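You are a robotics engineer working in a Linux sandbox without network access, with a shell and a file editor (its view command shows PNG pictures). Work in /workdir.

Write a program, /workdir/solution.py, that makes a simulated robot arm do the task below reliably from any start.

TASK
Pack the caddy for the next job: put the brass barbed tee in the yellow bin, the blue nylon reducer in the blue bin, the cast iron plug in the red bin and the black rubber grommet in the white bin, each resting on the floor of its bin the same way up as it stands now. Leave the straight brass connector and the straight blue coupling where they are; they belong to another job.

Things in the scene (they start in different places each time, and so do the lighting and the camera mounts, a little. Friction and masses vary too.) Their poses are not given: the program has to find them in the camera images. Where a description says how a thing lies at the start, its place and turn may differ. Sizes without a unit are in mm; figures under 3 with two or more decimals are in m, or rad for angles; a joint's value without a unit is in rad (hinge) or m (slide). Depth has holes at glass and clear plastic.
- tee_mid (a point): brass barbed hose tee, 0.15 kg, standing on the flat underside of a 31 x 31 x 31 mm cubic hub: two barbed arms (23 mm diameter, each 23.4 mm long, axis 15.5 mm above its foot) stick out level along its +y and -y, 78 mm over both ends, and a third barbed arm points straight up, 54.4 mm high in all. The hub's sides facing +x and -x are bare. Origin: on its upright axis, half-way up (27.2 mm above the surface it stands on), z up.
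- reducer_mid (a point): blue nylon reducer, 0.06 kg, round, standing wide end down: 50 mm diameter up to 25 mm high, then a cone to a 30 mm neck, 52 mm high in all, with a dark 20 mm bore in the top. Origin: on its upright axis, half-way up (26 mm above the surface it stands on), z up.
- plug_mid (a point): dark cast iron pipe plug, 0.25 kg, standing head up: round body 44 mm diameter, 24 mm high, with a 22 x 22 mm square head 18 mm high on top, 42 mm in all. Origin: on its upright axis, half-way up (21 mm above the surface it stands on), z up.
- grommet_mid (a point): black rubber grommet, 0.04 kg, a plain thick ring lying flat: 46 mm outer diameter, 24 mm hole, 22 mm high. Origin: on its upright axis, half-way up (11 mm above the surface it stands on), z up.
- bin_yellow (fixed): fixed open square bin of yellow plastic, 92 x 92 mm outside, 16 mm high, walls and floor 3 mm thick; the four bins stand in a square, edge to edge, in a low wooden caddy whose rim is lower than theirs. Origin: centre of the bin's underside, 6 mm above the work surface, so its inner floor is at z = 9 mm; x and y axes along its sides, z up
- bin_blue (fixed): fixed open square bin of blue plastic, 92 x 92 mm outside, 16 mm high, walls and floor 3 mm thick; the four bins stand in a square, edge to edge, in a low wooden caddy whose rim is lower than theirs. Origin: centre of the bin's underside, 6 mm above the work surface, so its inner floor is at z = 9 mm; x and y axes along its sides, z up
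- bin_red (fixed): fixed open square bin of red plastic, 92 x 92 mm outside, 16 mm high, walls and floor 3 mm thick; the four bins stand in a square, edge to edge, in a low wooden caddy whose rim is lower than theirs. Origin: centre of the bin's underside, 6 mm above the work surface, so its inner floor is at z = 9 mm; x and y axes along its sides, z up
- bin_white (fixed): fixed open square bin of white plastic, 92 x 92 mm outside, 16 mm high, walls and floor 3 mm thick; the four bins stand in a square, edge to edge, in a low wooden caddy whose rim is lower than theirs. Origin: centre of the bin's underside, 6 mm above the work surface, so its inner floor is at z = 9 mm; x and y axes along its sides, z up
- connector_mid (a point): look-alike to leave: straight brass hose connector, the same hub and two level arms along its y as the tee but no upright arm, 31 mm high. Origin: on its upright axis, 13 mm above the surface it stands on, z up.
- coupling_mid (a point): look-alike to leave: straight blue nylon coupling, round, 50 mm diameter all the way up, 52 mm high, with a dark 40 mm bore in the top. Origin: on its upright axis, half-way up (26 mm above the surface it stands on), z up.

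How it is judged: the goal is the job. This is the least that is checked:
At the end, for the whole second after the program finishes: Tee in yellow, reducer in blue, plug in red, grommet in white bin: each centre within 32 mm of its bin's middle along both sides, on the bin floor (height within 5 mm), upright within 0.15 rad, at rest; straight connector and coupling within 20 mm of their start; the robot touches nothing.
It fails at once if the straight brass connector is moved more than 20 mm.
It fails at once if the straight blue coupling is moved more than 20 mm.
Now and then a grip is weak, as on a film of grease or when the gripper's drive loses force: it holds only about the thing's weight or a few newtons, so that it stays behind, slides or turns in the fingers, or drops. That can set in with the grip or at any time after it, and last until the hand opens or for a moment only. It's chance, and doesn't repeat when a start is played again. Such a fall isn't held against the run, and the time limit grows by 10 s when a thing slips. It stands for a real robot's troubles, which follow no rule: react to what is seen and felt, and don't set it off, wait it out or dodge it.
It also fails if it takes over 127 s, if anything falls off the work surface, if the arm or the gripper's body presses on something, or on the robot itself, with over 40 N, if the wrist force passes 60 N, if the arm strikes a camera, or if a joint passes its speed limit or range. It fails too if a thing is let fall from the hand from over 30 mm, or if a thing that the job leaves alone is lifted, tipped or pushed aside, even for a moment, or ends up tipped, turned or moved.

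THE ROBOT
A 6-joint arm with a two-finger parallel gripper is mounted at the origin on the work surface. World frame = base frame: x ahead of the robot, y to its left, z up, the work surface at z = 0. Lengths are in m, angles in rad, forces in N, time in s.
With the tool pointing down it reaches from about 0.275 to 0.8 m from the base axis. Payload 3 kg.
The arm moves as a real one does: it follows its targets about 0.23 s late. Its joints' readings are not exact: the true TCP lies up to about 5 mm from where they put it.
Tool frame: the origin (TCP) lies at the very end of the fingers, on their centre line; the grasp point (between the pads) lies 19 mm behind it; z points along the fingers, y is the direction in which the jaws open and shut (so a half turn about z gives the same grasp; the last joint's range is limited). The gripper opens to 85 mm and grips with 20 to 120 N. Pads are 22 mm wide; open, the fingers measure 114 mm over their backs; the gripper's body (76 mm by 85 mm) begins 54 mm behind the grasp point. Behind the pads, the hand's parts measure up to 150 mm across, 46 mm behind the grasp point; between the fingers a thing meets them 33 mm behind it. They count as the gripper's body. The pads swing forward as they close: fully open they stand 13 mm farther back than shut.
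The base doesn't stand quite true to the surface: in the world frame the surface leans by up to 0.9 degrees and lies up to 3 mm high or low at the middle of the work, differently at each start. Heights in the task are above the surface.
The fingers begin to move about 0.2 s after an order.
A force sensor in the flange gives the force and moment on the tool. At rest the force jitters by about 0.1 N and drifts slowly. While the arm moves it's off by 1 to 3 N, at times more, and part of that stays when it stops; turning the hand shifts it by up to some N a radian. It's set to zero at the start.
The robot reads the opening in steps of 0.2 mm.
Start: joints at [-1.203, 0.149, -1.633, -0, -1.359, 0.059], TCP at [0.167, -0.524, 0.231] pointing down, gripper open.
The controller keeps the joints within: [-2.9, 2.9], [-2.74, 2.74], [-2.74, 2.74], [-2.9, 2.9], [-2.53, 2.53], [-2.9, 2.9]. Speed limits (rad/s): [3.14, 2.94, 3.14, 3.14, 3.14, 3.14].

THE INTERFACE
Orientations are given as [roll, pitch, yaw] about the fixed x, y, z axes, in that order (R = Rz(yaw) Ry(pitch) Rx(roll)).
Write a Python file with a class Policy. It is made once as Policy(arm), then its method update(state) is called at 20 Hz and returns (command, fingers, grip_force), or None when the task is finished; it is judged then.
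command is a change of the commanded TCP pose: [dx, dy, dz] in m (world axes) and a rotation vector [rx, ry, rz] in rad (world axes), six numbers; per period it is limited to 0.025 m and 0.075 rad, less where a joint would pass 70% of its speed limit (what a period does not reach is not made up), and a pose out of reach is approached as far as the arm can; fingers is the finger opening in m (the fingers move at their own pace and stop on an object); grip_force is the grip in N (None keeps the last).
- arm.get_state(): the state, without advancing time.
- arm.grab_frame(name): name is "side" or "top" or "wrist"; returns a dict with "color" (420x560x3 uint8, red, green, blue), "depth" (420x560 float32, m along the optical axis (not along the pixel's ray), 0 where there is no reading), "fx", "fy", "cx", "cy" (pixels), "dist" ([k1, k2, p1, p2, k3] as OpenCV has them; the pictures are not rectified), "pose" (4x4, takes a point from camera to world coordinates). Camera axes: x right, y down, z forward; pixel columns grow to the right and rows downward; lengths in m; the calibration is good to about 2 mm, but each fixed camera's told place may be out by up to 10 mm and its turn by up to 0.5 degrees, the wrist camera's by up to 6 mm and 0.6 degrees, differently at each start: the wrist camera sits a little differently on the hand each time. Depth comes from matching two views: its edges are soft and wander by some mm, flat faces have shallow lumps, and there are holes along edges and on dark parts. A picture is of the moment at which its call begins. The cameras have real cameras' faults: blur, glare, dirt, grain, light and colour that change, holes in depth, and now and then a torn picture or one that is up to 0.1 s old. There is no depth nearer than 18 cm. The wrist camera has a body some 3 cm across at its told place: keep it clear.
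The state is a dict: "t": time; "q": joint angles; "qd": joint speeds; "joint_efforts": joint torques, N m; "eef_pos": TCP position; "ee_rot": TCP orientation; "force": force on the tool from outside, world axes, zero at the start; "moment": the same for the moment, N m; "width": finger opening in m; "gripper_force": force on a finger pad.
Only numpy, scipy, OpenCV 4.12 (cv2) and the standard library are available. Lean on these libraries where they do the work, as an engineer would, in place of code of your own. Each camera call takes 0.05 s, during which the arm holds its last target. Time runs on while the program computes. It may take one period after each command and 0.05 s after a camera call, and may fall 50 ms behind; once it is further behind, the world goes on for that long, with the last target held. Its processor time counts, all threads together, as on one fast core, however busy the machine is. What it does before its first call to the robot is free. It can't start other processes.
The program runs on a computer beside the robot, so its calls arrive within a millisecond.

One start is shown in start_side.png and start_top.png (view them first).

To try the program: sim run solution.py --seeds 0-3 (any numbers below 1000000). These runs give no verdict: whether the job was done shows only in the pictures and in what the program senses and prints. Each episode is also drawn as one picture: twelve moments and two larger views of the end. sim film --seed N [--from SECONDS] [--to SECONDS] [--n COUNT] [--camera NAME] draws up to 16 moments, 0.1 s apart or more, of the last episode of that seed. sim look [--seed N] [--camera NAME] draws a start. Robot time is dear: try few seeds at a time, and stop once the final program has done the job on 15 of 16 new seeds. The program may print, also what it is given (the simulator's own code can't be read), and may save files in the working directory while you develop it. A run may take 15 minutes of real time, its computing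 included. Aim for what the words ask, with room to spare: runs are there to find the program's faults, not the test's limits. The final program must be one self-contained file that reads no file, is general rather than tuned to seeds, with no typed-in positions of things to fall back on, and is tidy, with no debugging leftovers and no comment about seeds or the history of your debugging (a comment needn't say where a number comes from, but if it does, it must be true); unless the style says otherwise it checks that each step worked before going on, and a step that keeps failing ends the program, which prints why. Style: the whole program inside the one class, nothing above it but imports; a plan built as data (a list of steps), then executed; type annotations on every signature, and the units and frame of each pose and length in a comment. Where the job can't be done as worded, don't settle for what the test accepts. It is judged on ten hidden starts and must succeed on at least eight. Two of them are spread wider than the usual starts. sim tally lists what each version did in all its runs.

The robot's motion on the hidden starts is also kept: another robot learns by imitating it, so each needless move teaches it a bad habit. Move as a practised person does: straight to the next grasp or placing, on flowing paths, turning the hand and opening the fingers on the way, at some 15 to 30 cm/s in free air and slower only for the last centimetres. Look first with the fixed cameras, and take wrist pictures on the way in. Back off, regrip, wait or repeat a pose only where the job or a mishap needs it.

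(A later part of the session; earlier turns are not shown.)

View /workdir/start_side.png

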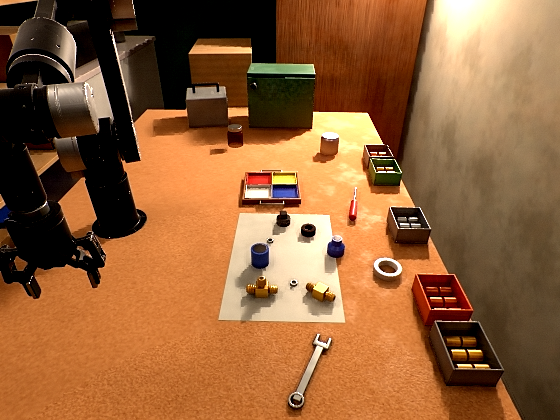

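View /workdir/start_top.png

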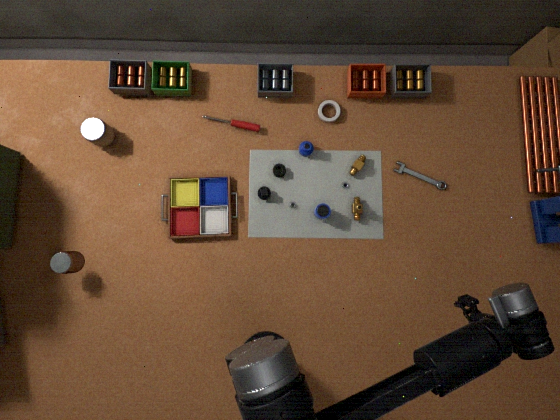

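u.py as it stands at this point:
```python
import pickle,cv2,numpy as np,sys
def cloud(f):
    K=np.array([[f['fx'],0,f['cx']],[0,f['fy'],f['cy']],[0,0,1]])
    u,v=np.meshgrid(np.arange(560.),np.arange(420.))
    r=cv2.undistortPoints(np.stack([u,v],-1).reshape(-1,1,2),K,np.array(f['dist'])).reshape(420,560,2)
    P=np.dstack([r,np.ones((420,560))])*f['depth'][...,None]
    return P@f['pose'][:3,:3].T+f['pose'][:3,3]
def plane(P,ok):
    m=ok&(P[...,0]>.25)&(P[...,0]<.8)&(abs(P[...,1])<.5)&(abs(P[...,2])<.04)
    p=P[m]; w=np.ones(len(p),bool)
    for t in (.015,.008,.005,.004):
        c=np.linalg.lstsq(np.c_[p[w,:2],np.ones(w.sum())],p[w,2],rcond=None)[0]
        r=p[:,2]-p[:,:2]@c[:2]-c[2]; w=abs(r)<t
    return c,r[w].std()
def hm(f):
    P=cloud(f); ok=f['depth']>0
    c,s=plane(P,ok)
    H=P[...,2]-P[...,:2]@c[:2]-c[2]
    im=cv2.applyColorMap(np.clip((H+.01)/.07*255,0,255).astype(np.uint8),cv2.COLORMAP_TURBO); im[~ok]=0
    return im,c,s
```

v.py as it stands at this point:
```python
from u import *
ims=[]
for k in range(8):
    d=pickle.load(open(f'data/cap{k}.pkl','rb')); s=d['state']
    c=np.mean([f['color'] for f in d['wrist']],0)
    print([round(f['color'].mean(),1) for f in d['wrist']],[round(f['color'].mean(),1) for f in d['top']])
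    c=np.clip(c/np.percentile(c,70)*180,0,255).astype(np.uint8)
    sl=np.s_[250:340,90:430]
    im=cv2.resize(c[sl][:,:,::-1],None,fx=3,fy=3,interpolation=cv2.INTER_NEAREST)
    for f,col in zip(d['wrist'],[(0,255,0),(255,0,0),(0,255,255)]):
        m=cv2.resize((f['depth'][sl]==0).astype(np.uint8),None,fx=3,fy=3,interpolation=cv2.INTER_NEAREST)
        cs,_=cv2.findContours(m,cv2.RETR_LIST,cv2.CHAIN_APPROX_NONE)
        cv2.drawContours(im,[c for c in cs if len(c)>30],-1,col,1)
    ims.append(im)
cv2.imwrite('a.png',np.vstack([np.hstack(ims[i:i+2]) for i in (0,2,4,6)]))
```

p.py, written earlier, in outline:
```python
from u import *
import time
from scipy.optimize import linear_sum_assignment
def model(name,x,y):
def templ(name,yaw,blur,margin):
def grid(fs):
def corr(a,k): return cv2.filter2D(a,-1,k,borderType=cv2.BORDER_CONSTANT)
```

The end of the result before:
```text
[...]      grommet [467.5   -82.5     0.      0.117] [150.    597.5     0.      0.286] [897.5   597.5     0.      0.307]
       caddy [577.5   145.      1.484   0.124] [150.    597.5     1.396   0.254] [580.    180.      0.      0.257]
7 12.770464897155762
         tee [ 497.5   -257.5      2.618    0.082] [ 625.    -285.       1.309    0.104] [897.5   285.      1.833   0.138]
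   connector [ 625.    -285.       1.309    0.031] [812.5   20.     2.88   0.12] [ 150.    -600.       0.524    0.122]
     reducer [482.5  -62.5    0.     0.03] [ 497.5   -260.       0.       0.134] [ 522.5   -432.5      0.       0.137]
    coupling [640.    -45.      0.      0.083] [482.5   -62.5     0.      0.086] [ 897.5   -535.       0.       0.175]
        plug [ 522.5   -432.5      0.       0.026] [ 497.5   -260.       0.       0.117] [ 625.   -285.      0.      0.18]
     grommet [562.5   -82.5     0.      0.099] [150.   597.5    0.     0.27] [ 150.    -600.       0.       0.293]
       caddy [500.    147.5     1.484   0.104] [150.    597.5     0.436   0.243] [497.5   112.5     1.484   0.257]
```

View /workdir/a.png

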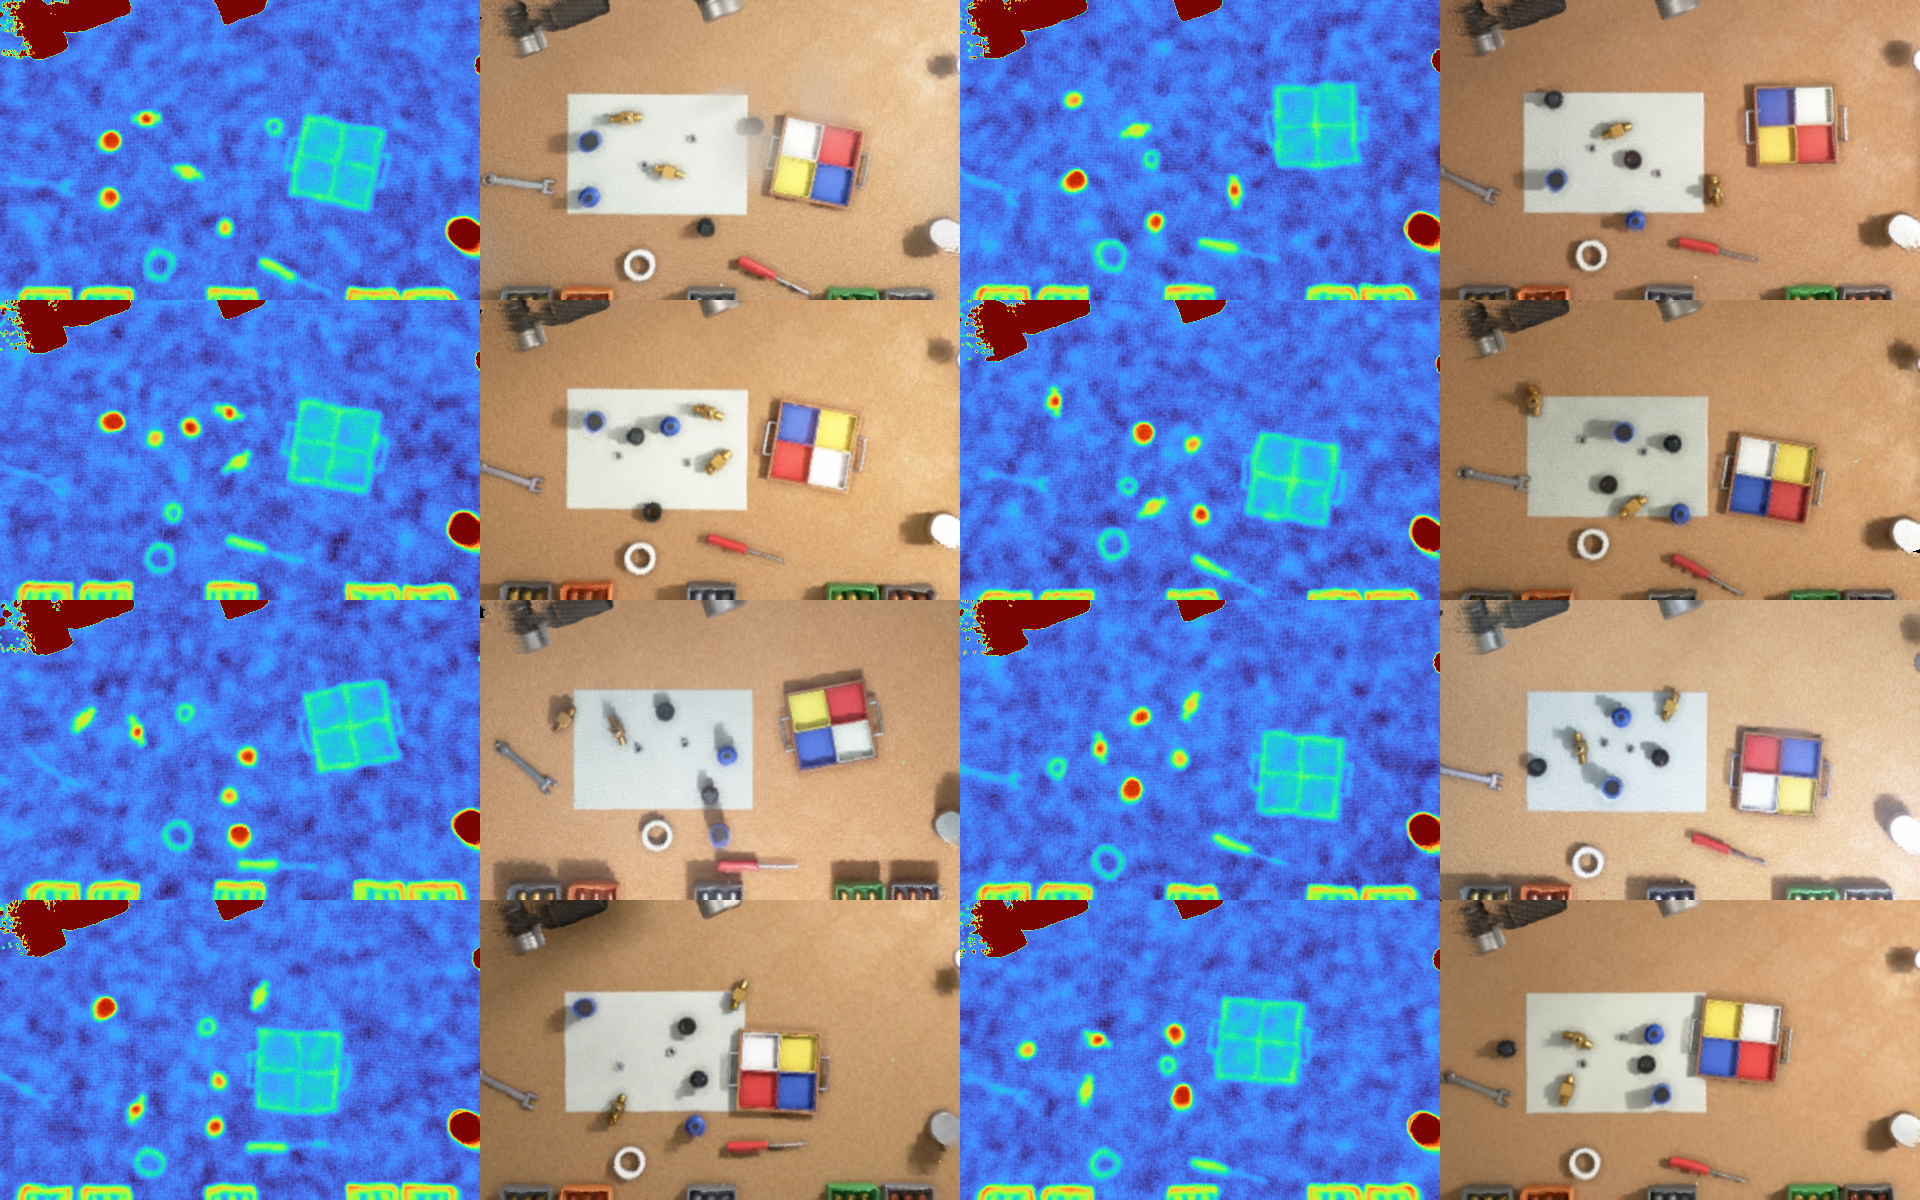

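```bash
cd /workdir; cat > ex.py <<'E'
import numpy as np, pickle, time
from scipy.spatial.transform import Rotation as R
SC={0:dict(tee=(.445,-.235,0),red=(.6425,-.3275,0),plug=(.7175,-.0375,0),gro=(.465,.085,0),cad=(.555,.24,0),free=(.35,-.05)),
    5:dict(tee=(.52,-.25,1.833),red=(.44,-.15,0),plug=(.545,-.0525,0),gro=(.5675,-.3575,0),cad=(.5875,.25,0),free=(.4,.12))}
class Policy:
    def __init__(self, arm):
        self.arm=arm; self.g=None; self.log=[]; self.fr=[]; self.w=.085
    def snap(self,tag,n=2):
        for i in range(n):
            s=self.arm.get_state(); self.fr.append((tag,s,self.arm.grab_frame('wrist')))
    def go(self,p,v=.25,wait=10,pics=None):
        d=np.array(p)-self.c; T=max(np.linalg.norm(d[:3])/v*1.5,abs(d[3])*1.6,.5); n=int(T*20); c0=self.c.copy()
        for i in range(1,n+1):
            u=i/n; t=c0+d*(u*u*(3-2*u)); e=t-self.c; self.c=t
            if pics and i%3==0: self.snap(pics,1)
            yield [*e[:3],0,0,e[3]]
        for i in range(wait): yield [0]*6
    def run(self):
        s=self.s; self.c=np.r_[s['eef_pos'],s['ee_rot'][2]]
        top=self.arm.grab_frame('top'); k=0 if abs(top['pose'][0,3]-.32137)<1e-3 else 5; self.k=k; S=SC[k]
        self.snap('start',4)
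        for n,ys in (('tee',[-np.pi/2+S['tee'][2]-(0 if k==0 else 0)]),('red',[-.4,-.4+np.pi/2,-.4-np.pi/2]),('plug',[0,1.5,-1.5]),('gro',[0,1.5,-1.5]),('cad',[0,1.5,-1.5])):
            for a,y in enumerate(ys):
                yield from self.go([*S[n][:2],.16,y]); self.snap(f'{n} {a} 160')
                if a==0:
                    yield from self.go([*S[n][:2],.125,y]); self.snap(f'{n} {a} 125')
                    yield from self.go([*S[n][:2],.095,y]); self.snap(f'{n} {a} 95')
                    yield from self.go([*S[n][:2],.16,y],wait=0)
        yield from self.go([*S['free'],.12,0]); self.snap('free')
        for w in (.07,.05,.03,0):
            self.w=w
            for i in range(15): yield [0]*6
            self.snap(f'w {w}',1)
        yield from self.go([*S['free'],.025,0])
        f0=self.s['force'][2]
        while self.s['force'][2]-f0<4 and self.c[2]>-.02:
            self.c[2]-=.0004; yield [0,0,-.0004,0,0,0]
        print('touch',self.s['eef_pos'],self.c)
        for i in range(8): yield [0]*6
        print(self.s['eef_pos'],self.s['force'])
        yield from self.go([*S['free'],.06,0])
    def update(self, s):
        self.s=s
        if self.g is None: self.g=self.run()
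        c=next(self.g,None)
        self.log.append((s,self.c.copy(),self.w))
        if c is None:
            pickle.dump((self.log,self.fr),open(f'/workdir/data/ex{self.k}.pkl','wb')); return None
        return c,self.w,40
E
sim run ex.py --seeds 0; sim run ex.py --seeds 5; ls pics
```

```text
seed 0: stopped at 74.40 s: the program stopped with an error, or used up its computing time (74.4 s)
  peaks (forces smoothed over 0.04 s; joint_speed as a share of its limit): {'wrist_N': 46.13, 'joint_speed': 0.39}
  printed:
    Traceback (most recent call last):
      File "/workdir/ex.py", line 48, in update
        pickle.dump((self.log,self.fr),open(f'/workdir/data/ex{self.k}.pkl','wb')); return None
        ~~~~~~~~~~~^^^^^^^^^^^^^^^^^^^^^^^^^^^^^^^^^^^^^^^^^^^^^^^^^^^^^^^^^^^^^^^
    OSError: [Errno 27] File too large
    touch [ 0.35011568 -0.05048002  0.00426761] [ 0.35   -0.05    0.0018  0.    ]
    [ 0.35017935 -0.05049241  0.00382249] [-13.45359882  -1.31096234  45.59052532]
seed 0 drawn, picture: /workdir/pics/film_9_0.png
1 run
seed 5: stopped at 75.25 s: the program stopped with an error, or used up its computing time (75.25 s)
  peaks (forces smoothed over 0.04 s; joint_speed as a share of its limit): {'wrist_N': 37.28, 'joint_speed': 0.38}
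  printed:
    Traceback (most recent call last):
      File "/workdir/ex.py", line 48, in update
        pickle.dump((self.log,self.fr),open(f'/workdir/data/ex{self.k}.pkl','wb')); return None
        ~~~~~~~~~~~^^^^^^^^^^^^^^^^^^^^^^^^^^^^^^^^^^^^^^^^^^^^^^^^^^^^^^^^^^^^^^^
    OSError: [Errno 27] File too large
    touch [0.40002921 0.11987102 0.00299836] [0.4    0.12   0.0006 0.    ]
    [0.40009098 0.11987743 0.002638  ] [-7.23518675 -3.31267394 36.3614116 ]
seed 5 drawn, picture: /workdir/pics/film_10_5.png
1 run
film_10_5.png
film_9_0.png
```

```bash
cd /workdir; ls -la data; cat > rec.py <<'E'
import pickle,numpy as np
for k in (0,5):
    u=pickle._Unpickler(open(f'data/ex{k}.pkl','rb'))
    try: u.load()
    except Exception as e: print(repr(e))
    st=u.metastack+[u.stack]
    print([len(s) for s in st])
    log=st[0][0]; fr=[x for s in st[1:] for x in s if isinstance(x,tuple) and len(x)==3 and isinstance(x[0],str) and isinstance(x[2],dict)]
    print(len(log),[f[0] for f in fr])
    pickle.dump((log,fr),open(f'data/rx{k}.pkl','wb'))
E
python3 rec.py
```

```text
total 246888
drwxr-xr-x 2 agent agent     4096 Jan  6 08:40 .
drwxr-xr-x 4 agent agent     4096 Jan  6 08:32 ..
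-rw-r--r-- 1 agent agent 14821857 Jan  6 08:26 cap0.pkl
-rw-r--r-- 1 agent agent 14821857 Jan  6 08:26 cap1.pkl
-rw-r--r-- 1 agent agent 14821857 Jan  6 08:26 cap2.pkl
-rw-r--r-- 1 agent agent 14821857 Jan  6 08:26 cap3.pkl
-rw-r--r-- 1 agent agent 14821857 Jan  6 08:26 cap4.pkl
-rw-r--r-- 1 agent agent 14821857 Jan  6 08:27 cap5.pkl
-rw-r--r-- 1 agent agent 14821857 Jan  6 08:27 cap6.pkl
-rw-r--r-- 1 agent agent 14821857 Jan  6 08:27 cap7.pkl
-rw-r--r-- 1 agent agent 67108864 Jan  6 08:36 ex0.pkl
-rw-r--r-- 1 agent agent 67108864 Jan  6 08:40 ex5.pkl
EOFError()
[2, 43, 2, 5]
1432 ['start', 'start', 'start', 'start', 'tee 0 160', 'tee 0 160', 'tee 0 125', 'tee 0 125', 'tee 0 95', 'tee 0 95', 'red 0 160', 'red 0 160', 'red 0 125', 'red 0 125', 'red 0 95', 'red 0 95', 'red 1 160', 'red 1 160', 'red 2 160', 'red 2 160', 'plug 0 160', 'plug 0 160', 'plug 0 125', 'plug 0 125', 'plug 0 95', 'plug 0 95', 'plug 1 160', 'plug 1 160', 'plug 2 160', 'plug 2 160', 'gro 0 160', 'gro 0 160', 'gro 0 125', 'gro 0 125', 'gro 0 95', 'gro 0 95', 'gro 1 160', 'gro 1 160', 'gro 2 160', 'gro 2 160']
EOFError()
[2, 43, 2, 5]
1449 ['start', 'start', 'start', 'start', 'tee 0 160', 'tee 0 160', 'tee 0 125', 'tee 0 125', 'tee 0 95', 'tee 0 95', 'red 0 160', 'red 0 160', 'red 0 125', 'red 0 125', 'red 0 95', 'red 0 95', 'red 1 160', 'red 1 160', 'red 2 160', 'red 2 160', 'plug 0 160', 'plug 0 160', 'plug 0 125', 'plug 0 125', 'plug 0 95', 'plug 0 95', 'plug 1 160', 'plug 1 160', 'plug 2 160', 'plug 2 160', 'gro 0 160', 'gro 0 160', 'gro 0 125', 'gro 0 125', 'gro 0 95', 'gro 0 95', 'gro 1 160', 'gro 1 160', 'gro 2 160', 'gro 2 160']
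```

```bash
cd /workdir; cat > v.py <<'E'
from u import *
np.set_printoptions(precision=4,suppress=True,linewidth=160)
rows=[]
for k in (0,5):
    log,fr=pickle.load(open(f'data/rx{k}.pkl','rb'))
    D={t:f for t,s,f in fr}
    for hh in ('160','95'):
        a=[];b=[]
        for n in ('tee','red','plug','gro'):
            f=D[f'{n} 0 {hh}']; P=cloud(f); H=P[...,2]
            im=cv2.applyColorMap(np.clip((H+.01)/.075*255,0,255).astype(np.uint8),cv2.COLORMAP_TURBO); im[f['depth']==0]=0
            sl=np.s_[110:360,130:380]
            a+=[f['color'][sl][...,::-1],im[sl]]
        rows.append(np.hstack(a))
cv2.imwrite('a.png',np.vstack(rows))
log,fr=pickle.load(open(f'data/rx0.pkl','rb'))
t=np.array([s['t'] for s,c,w in log]);P=np.array([np.r_[s['eef_pos'],s['ee_rot'][2]] for s,c,w in log]);C=np.array([c for s,c,w in log]);F=np.array([s['force'] for s,c,w in log])
for i in range(0,100,2): print(round(t[i],2),P[i],C[i],F[i].round(2),log[i][0]['ee_rot'][:2])
for i in range(len(log)-45,len(log)): print(round(t[i],2),P[i,2].round(5),C[i,2].round(5),F[i].round(2))
print([(round(s['t'],2),w,round(s['width'],4)) for s,c,w in log if w<.08][:65])
E
python3 v.py
```

View /workdir/a.png

```text
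0.0 [ 0.1671 -0.5237  0.2308 -1.262 ] [ 0.1675 -0.5234  0.2307 -1.2624] [0. 0. 0.] [-3.1416  0.001 ]
0.35 [ 0.1671 -0.5237  0.2307 -1.262 ] [ 0.1702 -0.5205  0.23   -1.2655] [0.15 0.33 0.08] [-3.1416  0.0011]
0.45 [ 0.1671 -0.5237  0.2308 -1.262 ] [ 0.1755 -0.515   0.2286 -1.2714] [ 0.2  -0.09  0.21] [-3.1416  0.0011]
0.55 [ 0.1677 -0.5232  0.2311 -1.2678] [ 0.1831 -0.5071  0.2267 -1.2798] [-0.68 -0.67 -0.44] [-3.1416  0.0005]
0.65 [ 0.1712 -0.5187  0.2303 -1.2727] [ 0.1927 -0.4971  0.2242 -1.2905] [-0.61  0.38  0.53] [3.1415 0.0021]
0.75 [ 0.1777 -0.5123  0.2284 -1.2785] [ 0.2042 -0.4852  0.2213 -1.3032] [-0.88 -0.35  0.47] [3.1415 0.0011]
0.85 [ 0.1863 -0.5037  0.2263 -1.2862] [ 0.2172 -0.4717  0.218  -1.3177] [ 0.16 -0.89  0.11] [3.1415 0.0009]
0.95 [ 0.1965 -0.4934  0.2239 -1.2967] [ 0.2316 -0.4568  0.2143 -1.3336] [-0.69 -1.02 -0.23] [3.1415 0.0008]
1.05 [ 0.2082 -0.4814  0.221  -1.3095] [ 0.247  -0.4407  0.2104 -1.3508] [-0.27 -0.37 -0.4 ] [3.1415 0.0007]
1.15 [ 0.2214 -0.4679  0.2177 -1.3242] [ 0.2633 -0.4238  0.2063 -1.3688] [ 0.36 -0.4  -0.3 ] [3.1415 0.0007]
1.25 [ 0.2358 -0.4531  0.2141 -1.3402] [ 0.2801 -0.4063  0.202  -1.3876] [-0.25 -0.55  0.16] [3.1415 0.0006]
1.35 [ 0.2513 -0.4372  0.2102 -1.3574] [ 0.2974 -0.3884  0.1976 -1.4068] [-0.09 -0.22 -1.04] [3.1415 0.0005]
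1.45 [ 0.2675 -0.4204  0.2061 -1.3754] [ 0.3147 -0.3704  0.1932 -1.426 ] [ 0.11 -1.05 -0.37] [3.1415 0.0004]
1.55 [ 0.2843 -0.4031  0.2019 -1.394 ] [ 0.332  -0.3524  0.1888 -1.4452] [ 0.46  0.24 -0.3 ] [3.1415 0.0002]
1.65 [ 0.3014 -0.3855  0.1976 -1.4128] [ 0.3488 -0.3349  0.1845 -1.4639] [ 1.13  0.87 -0.19] [-3.1416  0.0001]
1.75 [ 0.3185 -0.3677  0.1933 -1.4317] [ 0.3651 -0.318   0.1803 -1.482 ] [ 0.79  0.51 -1.13] [-3.1415  0.0001]
1.85 [ 0.3355 -0.3501  0.1891 -1.4504] [ 0.3805 -0.302   0.1764 -1.4992] [ 1.67 -0.28 -0.88] [-3.1414 -0.0001]
1.95 [ 0.3522 -0.3331  0.1861 -1.4686] [ 0.3949 -0.2871  0.1728 -1.5151] [ 2.11  0.12 -0.87] [-3.1396 -0.0018]
2.05 [ 0.3685 -0.3168  0.1845 -1.4859] [ 0.4079 -0.2735  0.1694 -1.5296] [ 2.02 -0.67 -0.18] [-3.1358 -0.0051]
2.15 [ 0.3837 -0.3012  0.1817 -1.5023] [ 0.4194 -0.2616  0.1665 -1.5423] [ 0.73  0.31 -0.5 ] [-3.1338 -0.006 ]
2.25 [ 0.3967 -0.2861  0.1772 -1.5173] [ 0.429  -0.2516  0.1641 -1.553 ] [ 1.28 -0.43  0.39] [-3.1352 -0.0044]
2.35 [ 0.4076 -0.272   0.1721 -1.5308] [ 0.4366 -0.2437  0.1621 -1.5614] [ 1.71 -0.97 -0.62] [-3.1384 -0.0019]
2.45 [ 0.4169 -0.2598  0.1676 -1.5425] [ 0.4419 -0.2382  0.1608 -1.5673] [ 1.17  0.37 -0.7 ] [-3.1415  0.0001]
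2.55 [ 0.4258 -0.2502  0.1653 -1.5521] [ 0.4446 -0.2354  0.1601 -1.5704] [ 1.77 -0.59 -0.52] [3.1415 0.0001]
2.65 [ 0.4333 -0.2432  0.1637 -1.5596] [ 0.445  -0.235   0.16   -1.5708] [ 2.   -0.39 -0.57] [-3.1412 -0.0001]
2.75 [ 0.4391 -0.2389  0.1624 -1.5646] [ 0.445  -0.235   0.16   -1.5708] [ 1.44 -0.28 -0.44] [-3.1409 -0.0002]
2.85 [ 0.4422 -0.2367  0.1613 -1.5676] [ 0.445  -0.235   0.16   -1.5708] [ 1.37 -1.16 -0.25] [-3.1415  0.0001]
2.95 [ 0.4436 -0.2358  0.1608 -1.5695] [ 0.445  -0.235   0.16   -1.5708] [ 1.93 -0.37 -0.08] [3.1413 0.0002]
3.05 [ 0.4443 -0.2355  0.1606 -1.5705] [ 0.445  -0.235   0.16   -1.5708] [ 2.24 -0.49 -0.51] [3.1414 0.0002]
3.15 [ 0.4446 -0.2354  0.1606 -1.5709] [ 0.445  -0.235   0.159  -1.5708] [ 2.25 -0.7  -1.13] [3.1415 0.0001]
3.35 [ 0.4449 -0.2353  0.1605 -1.571 ] [ 0.445  -0.235   0.1524 -1.5708] [ 1.95 -0.72  0.14] [3.1416 0.0001]
3.45 [ 0.4455 -0.2355  0.16   -1.571 ] [ 0.445  -0.235   0.1425 -1.5708] [ 1.21 -0.48  0.06] [-3.1405 -0.0004]
3.55 [ 0.4475 -0.2364  0.1581 -1.5709] [ 0.445  -0.235   0.1326 -1.5708] [ 1.29 -0.46 -0.28] [-3.1362 -0.0023]
3.65 [ 0.4489 -0.237   0.1522 -1.5709] [ 0.445  -0.235   0.126  -1.5708] [ 1.52 -0.28  0.11] [-3.1336 -0.0035]
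3.75 [ 0.4472 -0.2362  0.142  -1.5709] [ 0.445  -0.235   0.125  -1.5708] [ 1.61 -0.25 -1.09] [-3.1375 -0.0018]
3.85 [ 0.4458 -0.2356  0.1333 -1.5709] [ 0.445  -0.235   0.125  -1.5708] [ 1.43 -0.78 -0.07] [-3.1408 -0.0003]
3.95 [ 0.4453 -0.2353  0.1288 -1.5709] [ 0.445  -0.235   0.125  -1.5708] [ 1.31 -0.21 -0.41] [3.1413 0.0002]
4.05 [ 0.4453 -0.2354  0.1271 -1.5708] [ 0.445  -0.235   0.125  -1.5708] [ 1.47 -0.05 -0.37] [-3.1415  0.    ]
4.15 [ 0.4454 -0.2354  0.1265 -1.5708] [ 0.445  -0.235   0.125  -1.5708] [1.32 0.28 0.12] [-3.141  -0.0002]
4.25 [ 0.4453 -0.2353  0.1261 -1.5709] [ 0.445  -0.235   0.1242 -1.5708] [ 2.03 -0.07  0.13] [-3.141  -0.0002]
4.45 [ 0.4452 -0.2353  0.1257 -1.5709] [ 0.445  -0.235   0.1185 -1.5708] [ 1.77 -0.16 -0.44] [-3.1412 -0.0001]
4.55 [ 0.4452 -0.2353  0.1249 -1.5709] [ 0.445  -0.235   0.11   -1.5708] [ 1.91 -0.1   0.28] [-3.141  -0.0002]
4.65 [ 0.4454 -0.2354  0.1216 -1.5709] [ 0.445  -0.235   0.1015 -1.5708] [ 1.78 -0.47 -0.05] [-3.1405 -0.0004]
4.75 [ 0.4453 -0.2353  0.1153 -1.5709] [ 0.445  -0.235   0.0958 -1.5708] [ 1.67 -1.37  0.32] [-3.1408 -0.0003]
4.85 [ 0.4451 -0.2352  0.1078 -1.5709] [ 0.445  -0.235   0.095  -1.5708] [ 1.82 -1.29 -0.54] [3.1415 0.0001]
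4.95 [ 0.4448 -0.2351  0.1013 -1.5709] [ 0.445  -0.235   0.095  -1.5708] [ 1.84 -0.21 -0.8 ] [3.1406 0.0005]
5.05 [ 0.4447 -0.2351  0.0978 -1.5708] [ 0.445  -0.235   0.095  -1.5708] [ 1.54 -0.65  0.04] [3.1404 0.0006]
5.15 [ 0.445  -0.2352  0.0966 -1.5708] [ 0.445  -0.235   0.095  -1.5708] [ 1.06 -0.74 -0.18] [3.1411 0.0003]
5.25 [ 0.4451 -0.2353  0.0961 -1.5709] [ 0.445  -0.235   0.095  -1.5708] [ 1.06 -1.44  0.21] [-3.1415  0.    ]
5.35 [ 0.4452 -0.2353  0.0959 -1.5708] [ 0.445  -0.235   0.0968 -1.5708] [ 1.63 -0.26  0.64] [-3.1413 -0.0001]
72.2 0.01059 0.0078 [-6.9  -2.49 -0.03]
72.25 0.01018 0.0074 [-7.04 -2.91  0.36]
72.3 0.00978 0.007 [-7.67 -2.77 -0.  ]
72.35 0.00938 0.0066 [-7.17 -3.34 -0.02]
72.4 0.00898 0.0062 [-6.53 -3.5  -0.43]
72.45 0.00858 0.0058 [-6.52 -2.81  0.7 ]
72.5 0.00818 0.0054 [-6.47 -3.02  0.29]
72.55 0.00778 0.005 [-6.48 -3.38  0.55]
72.6 0.00738 0.0046 [-6.82 -3.5   0.43]
72.65 0.00698 0.0042 [-7.38 -3.25  0.77]
72.7 0.00658 0.0038 [-7.73 -3.28  0.55]
72.75 0.00619 0.0034 [-7.18 -3.57  0.27]
72.8 0.00578 0.003 [-7.48 -3.73  0.43]
72.85 0.00538 0.0026 [-7.34 -2.81  0.59]
72.9 0.00498 0.0022 [-7.39 -2.45  0.25]
72.95 0.00457 0.0018 [-7.53 -2.78  0.3 ]
73.0 0.00427 0.0018 [-8.82 -2.38 10.69]
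73.05 0.00412 0.0018 [-9.37 -2.12 22.94]
73.1 0.00402 0.0018 [-10.36  -1.51  30.86]
73.15 0.00395 0.0018 [-11.42  -1.32  35.66]
73.2 0.00391 0.0018 [-12.05  -1.15  39.91]
73.25 0.00387 0.0018 [-12.68  -1.34  42.48]
73.3 0.00385 0.0018 [-12.84  -1.27  44.08]
73.35 0.00384 0.0018 [-12.98  -1.34  44.86]
73.4 0.00382 0.00343 [-13.45  -1.31  45.59]
73.45 0.00382 0.00785 [-13.41  -1.32  46.31]
73.5 0.00382 0.01437 [-13.47  -1.25  45.92]
73.55 0.00382 0.02229 [-13.33  -1.35  45.66]
73.6 0.00383 0.0309 [-13.08  -1.17  42.85]
73.65 0.00435 0.03951 [-7.39 -2.79 -0.19]
73.7 0.00645 0.04743 [-7.03 -2.58 -0.29]
73.75 0.01028 0.05395 [-7.31 -2.32 -0.65]
73.8 0.01548 0.05837 [-8.17 -2.47 -0.45]
73.85 0.02178 0.06 [-7.42 -2.23 -0.64]
73.9 0.02876 0.06 [-7.41 -3.48 -0.03]
73.95 0.03556 0.06 [-6.84 -2.28  0.27]
74.0 0.04145 0.06 [-6.44 -2.94 -0.02]
74.05 0.04645 0.06 [-7.01 -3.59  0.61]
74.1 0.05046 0.06 [-6.87 -2.88  0.48]
74.15 0.05341 0.06 [-7.17 -3.31  0.6 ]
74.2 0.05547 0.06 [-7.56 -3.28 -0.16]
74.25 0.05684 0.06 [-7.33 -3.4  -0.14]
74.3 0.0578 0.06 [-7.04 -2.86 -0.27]
74.35 0.05844 0.06 [-7.4  -3.14 -0.43]
74.4 0.05894 0.06 [-7.87 -3.4  -0.47]
[(65.75, 0.07, 0.085), (65.9, 0.07, 0.085), (65.95, 0.07, 0.085), (66.0, 0.07, 0.085), (66.05, 0.07, 0.085), (66.1, 0.07, 0.0795), (66.15, 0.07, 0.0727), (66.2, 0.07, 0.0702), (66.25, 0.07, 0.07), (66.3, 0.07, 0.07), (66.35, 0.07, 0.07), (66.4, 0.07, 0.07), (66.45, 0.07, 0.07), (66.5, 0.07, 0.07), (66.55, 0.07, 0.07), (66.6, 0.05, 0.07), (66.7, 0.05, 0.07), (66.75, 0.05, 0.07), (66.8, 0.05, 0.07), (66.85, 0.05, 0.07), (66.9, 0.05, 0.0642), (66.95, 0.05, 0.057), (67.0, 0.05, 0.0507), (67.05, 0.05, 0.05), (67.1, 0.05, 0.05), (67.15, 0.05, 0.05), (67.2, 0.05, 0.05), (67.25, 0.05, 0.05), (67.3, 0.05, 0.05), (67.35, 0.05, 0.05), (67.4, 0.03, 0.05), (67.5, 0.03, 0.05), (67.55, 0.03, 0.05), (67.6, 0.03, 0.05), (67.65, 0.03, 0.05), (67.7, 0.03, 0.0441), (67.75, 0.03, 0.0367), (67.8, 0.03, 0.0305), (67.85, 0.03, 0.0301), (67.9, 0.03, 0.0301), (67.95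, 0.03, 0.0301), (68.0, 0.03, 0.0301), (68.05, 0.03, 0.0301), (68.1, 0.03, 0.0301), (68.15, 0.03, 0.0301), (68.2, 0, 0.0301), (68.3, 0, 0.0301), (68.35, 0, 0.0301), (68.4, 0, 0.0301), (68.45, 0, 0.0301), (68.5, 0, 0.0242), (68.55, 0, 0.0167), (68.6, 0, 0.0091), (68.65, 0, 0.0017), (68.7, 0, 0.0), (68.75, 0, 0.0), (68.8, 0, 0.0), (68.85, 0, 0.0), (68.9, 0, 0.0), (68.95, 0, 0.0), (69.0, 0, 0.0), (69.1, 0, 0.0), (69.15, 0, 0.0), (69.2, 0, 0.0), (69.25, 0, 0.0)]
```

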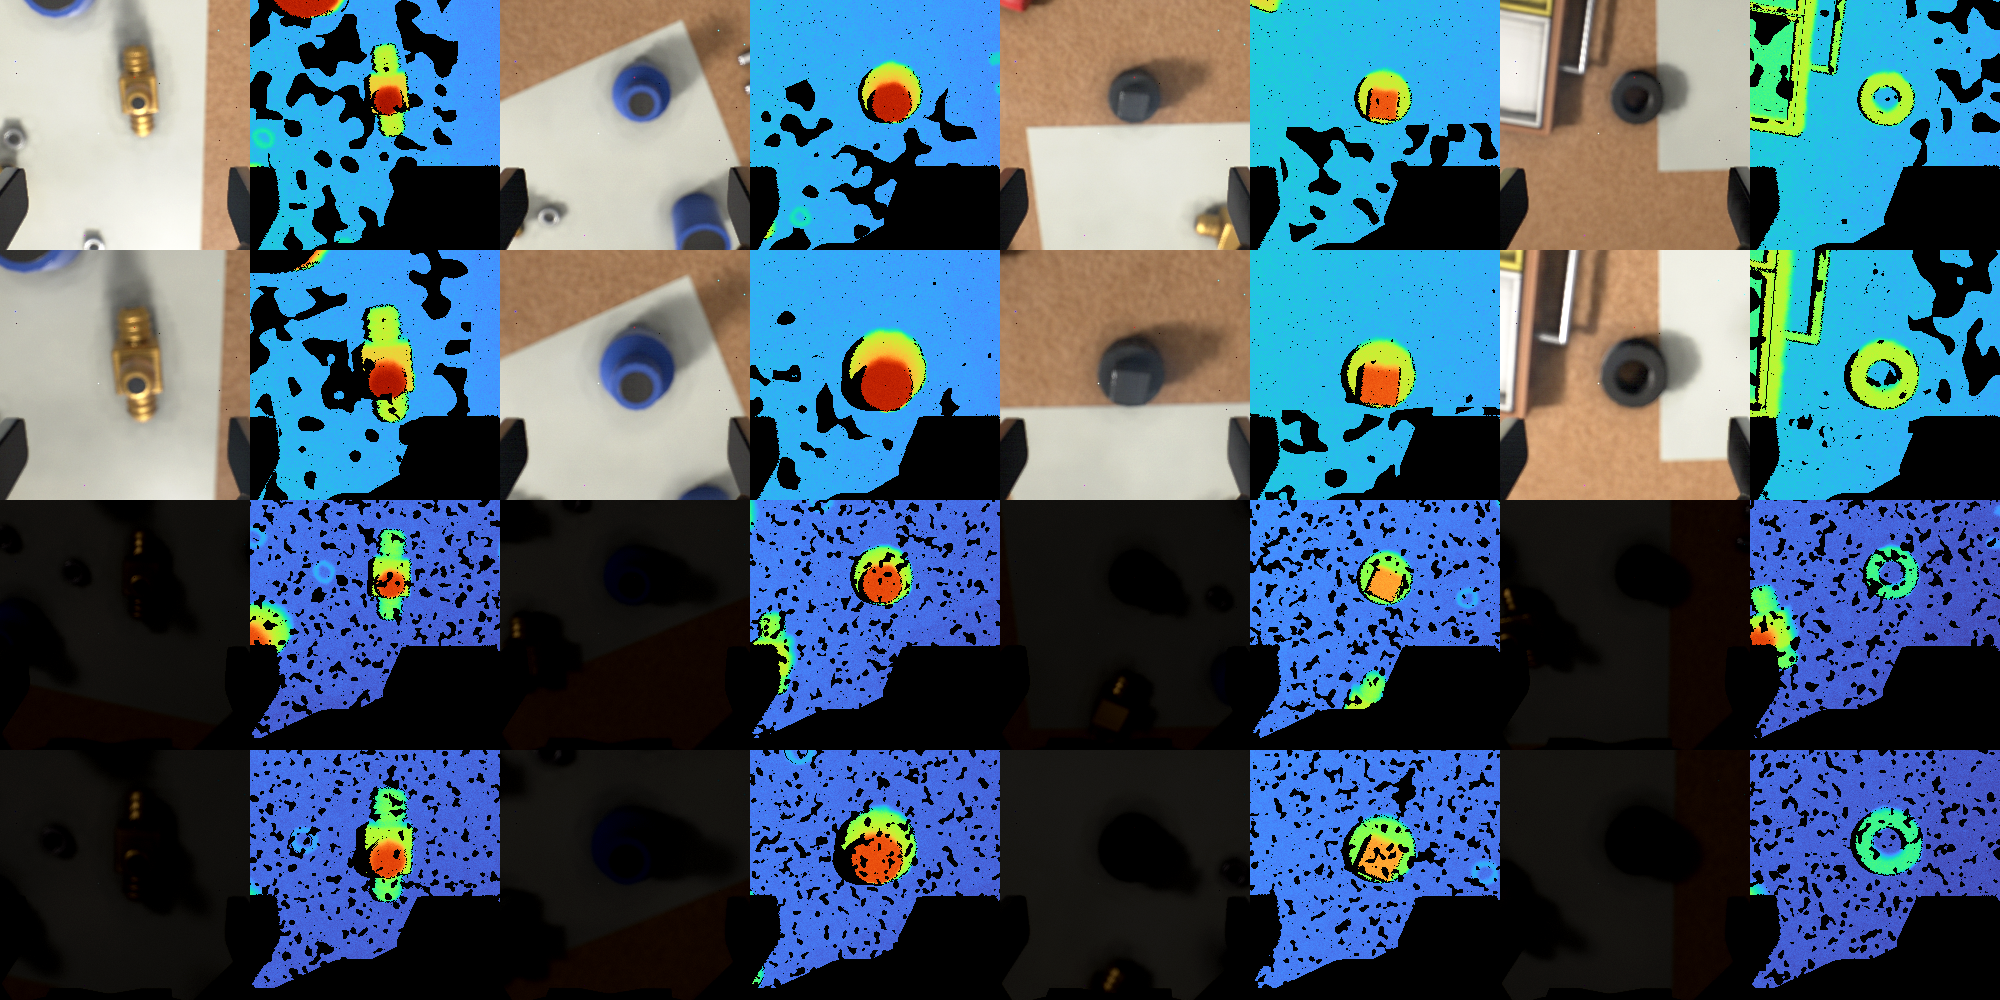

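```bash
cd /workdir; export OPENBLAS_NUM_THREADS=1; cat > w.py <<'E'
from u import *
from p import model
import time
from scipy.optimize import least_squares
from scipy.ndimage import map_coordinates
from scipy.spatial.transform import Rotation as R
cv2.setNumThreads(1)
np.set_printoptions(precision=2,suppress=True,linewidth=160)
def tm(name,blur):
    g=np.arange(-130,130.1,.5);X,Y=np.meshgrid(g,g,indexing='ij')
    return cv2.GaussianBlur(model(name,X,Y).astype(np.float32),(0,0),blur*2)
def pts(f,c):
    P=cloud(f)[::2,::2][f['depth'][::2,::2]>0]*1000
    P=P[np.hypot(*(P[:,:2]-c).T)<130]; A=np.c_[P[:,:2]-c,np.ones(len(P))]
    w=abs(P[:,2]-np.median(P[:,2]))<5
    for t in (3,2,2):
        k=np.linalg.lstsq(A[w],P[w,2],rcond=None)[0]; h=P[:,2]-A@k; w=abs(h)<t
    return np.c_[P[:,:2],h],k
def fit(name,p,x0,blurs=(4,1.5)):
    for b in blurs:
        T=tm(name,b); q=p[np.hypot(*(p[:,:2]-x0[:2]).T)<(48 if name=='tee' else 36)]
        def res(x):
            c,s=np.cos(x[2]/30),np.sin(x[2]/30);d=q[:,:2]-x[:2]
            return map_coordinates(T,[(c*d[:,0]+s*d[:,1]+130)*2,(-s*d[:,0]+c*d[:,1]+130)*2],order=1)-q[:,2]
        r=least_squares(res,x0,loss='soft_l1',f_scale=3,diff_step=None); x0=r.x
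    return x0,np.mean(abs(r.fun))
def fingers(fs):
    hole=np.all([f['depth']==0 for f in fs],0).astype(np.uint8)
    hole=cv2.morphologyEx(hole,cv2.MORPH_OPEN,np.ones((5,9),np.uint8))
    n,l=cv2.connectedComponents(hole); m=l==l[410,280]
    out=[]
    for a,b in ((110,135),(310,345)):
        v=np.median(m[230:,a:b].argmax(0))+230; v=int(v)
        rows=m[v+3:v+11,a:]; u=np.median((~rows).argmax(1))+a
        out+=[u,v]
    return out
if __name__=='__main__':
  for k in range(8): print(k,fingers(pickle.load(open(f'data/cap{k}.pkl','rb'))['wrist']))
  for k in (0,5):
    log,fr=pickle.load(open(f'data/rx{k}.pkl','rb'))
    print(fingers([f for t,s,f in fr[:4]]))
    Z=[];E={}
    for t,s,f in fr[4:]:
        n={'tee':'tee','red':'reducer','plug':'plug','gro':'grommet'}[t.split()[0]]
        c=s['eef_pos'][:2]*1000;p,pl=pts(f,c); m=(p[:,2]>14)&(np.hypot(*(p[:,:2]-c).T)<45)
        x,e=fit(n,p,np.r_[p[m,:2].mean(0),(s['ee_rot'][2]+np.pi/2)*30])
        top=np.percentile(p[m,2],90)
        print(t,x[:2],round(np.degrees(x[2]/30),1),round(e,2),pl*[1000,1000,1],round(top,1),round(s['ee_rot'][2],2)); Z.append([*c,pl[2]])
        if '160' in t: E.setdefault(n,[]).append((s['ee_rot'][2],x[:2]))
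    for n in ('reducer','plug','grommet'):
        A=np.vstack([np.c_[np.eye(2),[[np.cos(y),np.sin(y)],[np.sin(y),-np.cos(y)]]] for y,_ in E[n]]);b=np.concatenate([x for _,x in E[n]])
        z=np.linalg.lstsq(A,b,rcond=None)[0];print(n,'bias in tool',z[2:],(A@z-b).std())
    Z=np.array(Z);c=np.linalg.lstsq(np.c_[Z[:,:2],np.ones(len(Z))],Z[:,2],rcond=None)[0]
    print('surface at touch',c@([350,-50,1] if k==0 else [400,120,1]),(np.c_[Z[:,:2],np.ones(len(Z))]@c-Z[:,2]).std())
    print([(round(s['eef_pos'][2]*1000,2),round(s['force'][2],1)) for s,c,w in log[-34:-24]])
E
python3 w.py
```

```text
0 [np.float64(155.0), 278, np.float64(382.5), 276]
1 [np.float64(150.0), 270, np.float64(380.0), 270]
2 [np.float64(155.0), 261, np.float64(375.0), 260]
3 [np.float64(156.0), 276, np.float64(378.0), 277]
4 [np.float64(142.0), 274, np.float64(367.0), 274]
5 [np.float64(156.0), 255, np.float64(380.5), 256]
6 [np.float64(152.0), 273, np.float64(385.5), 273]
7 [np.float64(147.0), 270, np.float64(374.0), 269]
[np.float64(155.0), 278, np.float64(382.5), 276]
tee 0 160 [ 443.53 -232.3 ] 3.0 1.63 [20.22  8.65  6.34] 53.5 -1.57
tee 0 160 [ 443.36 -232.19] 5.0 1.73 [20.67  8.75  6.35] 53.5 -1.57
tee 0 125 [ 442.64 -232.45] 4.6 1.77 [20.16  8.28  6.32] 53.8 -1.57
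tee 0 125 [ 443.06 -232.5 ] 4.7 1.57 [20.31  8.46  6.33] 53.9 -1.57
tee 0 95 [ 442.25 -232.58] 4.9 1.78 [20.54  8.22  6.31] 53.6 -1.57
tee 0 95 [ 442.17 -232.5 ] 5.2 1.76 [20.33  8.4   6.31] 53.8 -1.57
red 0 160 [ 638.21 -327.95] 68.1 1.96 [ 6.89 17.7   6.3 ] 52.4 -0.4
red 0 160 [ 638.28 -328.11] 82.3 2.01 [ 6.69 17.48  6.3 ] 52.4 -0.4
red 0 125 [ 638.01 -328.29] 76.9 2.17 [ 7.05 17.14  6.24] 52.4 -0.4
red 0 125 [ 637.85 -328.16] 62.8 2.26 [ 7.17 17.52  6.24] 52.5 -0.4
red 0 95 [ 637.96 -328.8 ] 67.4 2.29 [ 6.9  17.23  6.24] 52.3 -0.4
red 0 95 [ 637.91 -328.73] 63.7 2.3 [ 6.87 17.29  6.25] 52.4 -0.4
red 1 160 [ 641.07 -334.1 ] 150.0 2.17 [-3.74  9.9   6.28] 52.5 1.17
red 1 160 [ 641.15 -333.82] 172.0 2.11 [-3.8  9.7  6.3] 52.4 1.17
red 2 160 [ 644.65 -325.22] -37.4 2.16 [14.93  7.53  6.22] 52.4 -1.97
red 2 160 [ 644.54 -325.32] -20.3 2.09 [14.83  7.19  6.21] 52.4 -1.97
plug 0 160 [710.77 -35.27] 96.7 1.88 [ 3.39 19.46  8.49] 42.2 -0.0
plug 0 160 [710.5 -35.2] 43.7 1.78 [ 3.55 19.52  8.49] 42.2 -0.0
plug 0 125 [710.57 -35.76] 81.9 2.0 [ 3.58 19.45  8.48] 42.3 -0.0
plug 0 125 [710.44 -35.78] 90.9 1.9 [ 3.24 19.11  8.5 ] 42.2 -0.0
plug 0 95 [710.35 -36.31] 82.0 2.13 [ 3.66 19.24  8.45] 42.2 -0.0
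plug 0 95 [710.39 -36.22] 67.2 2.14 [ 3.59 19.2   8.45] 42.2 -0.0
plug 1 160 [714.56 -39.62] 164.4 1.92 [-3.87  8.4   8.53] 42.0 1.5
plug 1 160 [714.72 -39.71] 132.4 1.79 [-3.8   8.28  8.55] 42.0 1.5
plug 2 160 [714.53 -30.5 ] 3.3 1.79 [13.83 13.45  8.46] 42.2 -1.5
plug 2 160 [714.48 -30.42] 237.6 1.75 [13.73 13.43  8.44] 42.1 -1.5
gro 0 160 [456.42  85.3 ] 89.2 1.58 [ 5.1  17.42  8.71] 22.4 -0.0
gro 0 160 [456.41  85.2 ] 81.8 1.62 [ 5.08 17.63  8.69] 22.5 -0.0
gro 0 125 [456.39  84.65] 86.3 1.66 [ 5.07 17.5   8.65] 22.3 0.0
gro 0 125 [456.51  84.53] 91.6 1.56 [ 5.13 17.19  8.64] 22.4 0.0
gro 0 95 [456.48  84.19] 92.1 1.88 [ 5.23 17.33  8.63] 22.4 0.0
gro 0 95 [456.65  84.02] 92.4 1.89 [ 5.28 17.15  8.62] 22.3 0.0
gro 1 160 [460.99  80.73] 172.8 1.67 [-0.97  7.89  8.69] 22.3 1.5
gro 1 160 [460.91  80.49] 174.2 1.56 [-1.43  7.57  8.68] 22.4 1.5
gro 2 160 [460.93  89.75] 79.7 1.56 [17.03 11.65  8.6 ] 22.5 -1.5
gro 2 160 [460.98  89.54] 8.7 1.57 [17.21 11.79  8.6 ] 22.4 -1.5
reducer bias in tool [-4.72  0.15] 0.11509956768305964
plug bias in tool [-4.53  0.1 ] 0.1289195282596206
grommet bias in tool [-4.61 -0.03] 0.1250643920819016
surface at touch 7.375642317071513 0.03212472259130833
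[(np.float64(6.19), np.float64(0.3)), (np.float64(5.78), np.float64(0.4)), (np.float64(5.38), np.float64(0.6)), (np.float64(4.98), np.float64(0.2)), (np.float64(4.57), np.float64(0.3)), (np.float64(4.27), np.float64(10.7)), (np.float64(4.12), np.float64(22.9)), (np.float64(4.02), np.float64(30.9)), (np.float64(3.95), np.float64(35.7)), (np.float64(3.91), np.float64(39.9))]
[np.float64(156.0), 255, np.float64(380.5), 256]
tee 0 160 [ 528.93 -251.29] 103.0 1.46 [ 8.51 10.99 -0.52] 53.3 0.26
tee 0 160 [ 528.66 -251.46] 103.0 1.6 [ 8.4  10.81 -0.53] 52.9 0.26
tee 0 125 [ 528.81 -251.51] 103.3 1.39 [ 8.64 10.91 -0.78] 53.0 0.26
tee 0 125 [ 528.81 -251.66] 103.1 1.42 [ 8.38 10.82 -0.79] 53.2 0.26
tee 0 95 [ 528.79 -251.52] 103.2 1.45 [ 8.54 10.86 -0.99] 53.2 0.26
tee 0 95 [ 528.74 -251.62] 103.5 1.45 [ 8.39 10.86 -1.  ] 53.4 0.26
red 0 160 [ 450.29 -150.96] 57.3 1.93 [10.55 12.14  0.25] 51.8 -0.4
red 0 160 [ 450.42 -151.13] 61.3 1.87 [10.15 11.96  0.25] 52.1 -0.4
red 0 125 [ 450.32 -151.21] 77.4 1.96 [ 9.95 12.07  0.01] 52.0 -0.4
red 0 125 [ 450.35 -150.93] 57.1 2.07 [10.03 11.72  0.01] 52.0 -0.4
red 0 95 [ 450.17 -151.23] 87.8 2.14 [ 9.54 11.85 -0.2 ] 51.8 -0.4
red 0 95 [ 450.09 -151.25] 89.5 2.0 [ 9.75 11.84 -0.21] 51.8 -0.4
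red 1 160 [ 450.02 -145.91] 124.6 2.07 [11.72 12.6   0.13] 51.9 1.17
red 1 160 [ 450.29 -145.98] 151.9 1.8 [11.52 12.52  0.15] 52.0 1.17
red 2 160 [ 445.47 -151.14] -16.5 1.96 [10.87 12.42  0.27] 52.1 -1.97
red 2 160 [ 445.27 -151.2 ] -11.3 2.04 [11.07 12.53  0.27] 51.9 -1.97
plug 0 160 [552.97 -51.43] 107.3 1.68 [ 8.19 13.81  1.84] 41.5 -0.0
plug 0 160 [553.13 -51.59] 73.0 1.65 [ 8.33 13.88  1.83] 41.6 -0.0
plug 0 125 [552.82 -51.61] 90.4 1.59 [ 8.15 13.67  1.6 ] 41.4 -0.0
plug 0 125 [552.76 -51.39] 119.7 1.54 [ 8.36 13.72  1.6 ] 41.5 -0.0
plug 0 95 [552.3  -51.52] 111.1 1.69 [ 8.33 13.52  1.37] 41.6 -0.0
plug 0 95 [552.53 -51.41] 113.8 1.79 [ 8.24 13.52  1.36] 41.5 -0.0
plug 1 160 [550.38 -46.23] 178.7 1.59 [ 8.7 14.2  1.8] 41.6 1.5
plug 1 160 [550.38 -46.17] 165.4 1.61 [ 8.76 14.29  1.8 ] 41.7 1.5
plug 2 160 [548.04 -53.69] -20.5 1.62 [ 7.83 14.45  1.92] 41.3 -1.5
plug 2 160 [548.06 -53.45] 43.5 1.47 [ 7.7  14.46  1.92] 41.7 -1.5
gro 0 160 [ 578.95 -361.03] 92.3 1.27 [ 7.68 13.24 -1.72] 22.1 -0.0
gro 0 160 [ 578.97 -361.18] 86.4 1.32 [ 7.67 13.32 -1.73] 22.1 -0.0
gro 0 125 [ 578.93 -361.19] 89.6 1.38 [ 7.74 13.19 -1.98] 22.2 0.0
gro 0 125 [ 578.86 -361.  ] 88.9 1.44 [ 7.8  13.03 -1.98] 22.0 0.0
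gro 0 95 [ 578.86 -361.15] 87.4 1.46 [ 7.86 13.11 -2.19] 22.1 -0.0
gro 0 95 [ 578.76 -360.91] 91.6 1.48 [ 7.79 13.16 -2.19] 22.1 -0.0
gro 1 160 [ 577.38 -356.5 ] 178.4 1.4 [ 8.55 14.09 -1.78] 22.2 1.5
gro 1 160 [ 577.29 -356.39] 173.7 1.55 [ 8.23 13.64 -1.78] 22.2 1.5
gro 2 160 [ 574.59 -363.51] -1.1 1.33 [ 7.02 14.17 -1.67] 22.1 -1.5
gro 2 160 [ 574.6  -363.31] 2.3 1.37 [ 6.97 13.93 -1.67] 22.0 -1.5
reducer bias in tool [3.34 1.21] 0.08784815415841093
plug bias in tool [3.79 1.3 ] 0.20910708176284307
grommet bias in tool [3.43 1.35] 0.09835671075988046
surface at touch 3.1775105386595066 0.1896852487197684
[(np.float64(4.98), np.float64(0.3)), (np.float64(4.54), np.float64(-0.1)), (np.float64(4.12), np.float64(-0.0)), (np.float64(3.74), np.float64(0.4)), (np.float64(3.33), np.float64(0.3)), (np.float64(3.0), np.float64(8.9)), (np.float64(2.86), np.float64(19.4)), (np.float64(2.79), np.float64(24.7)), (np.float64(2.75), np.float64(29.2)), (np.float64(2.7), np.float64(31.7))]
```

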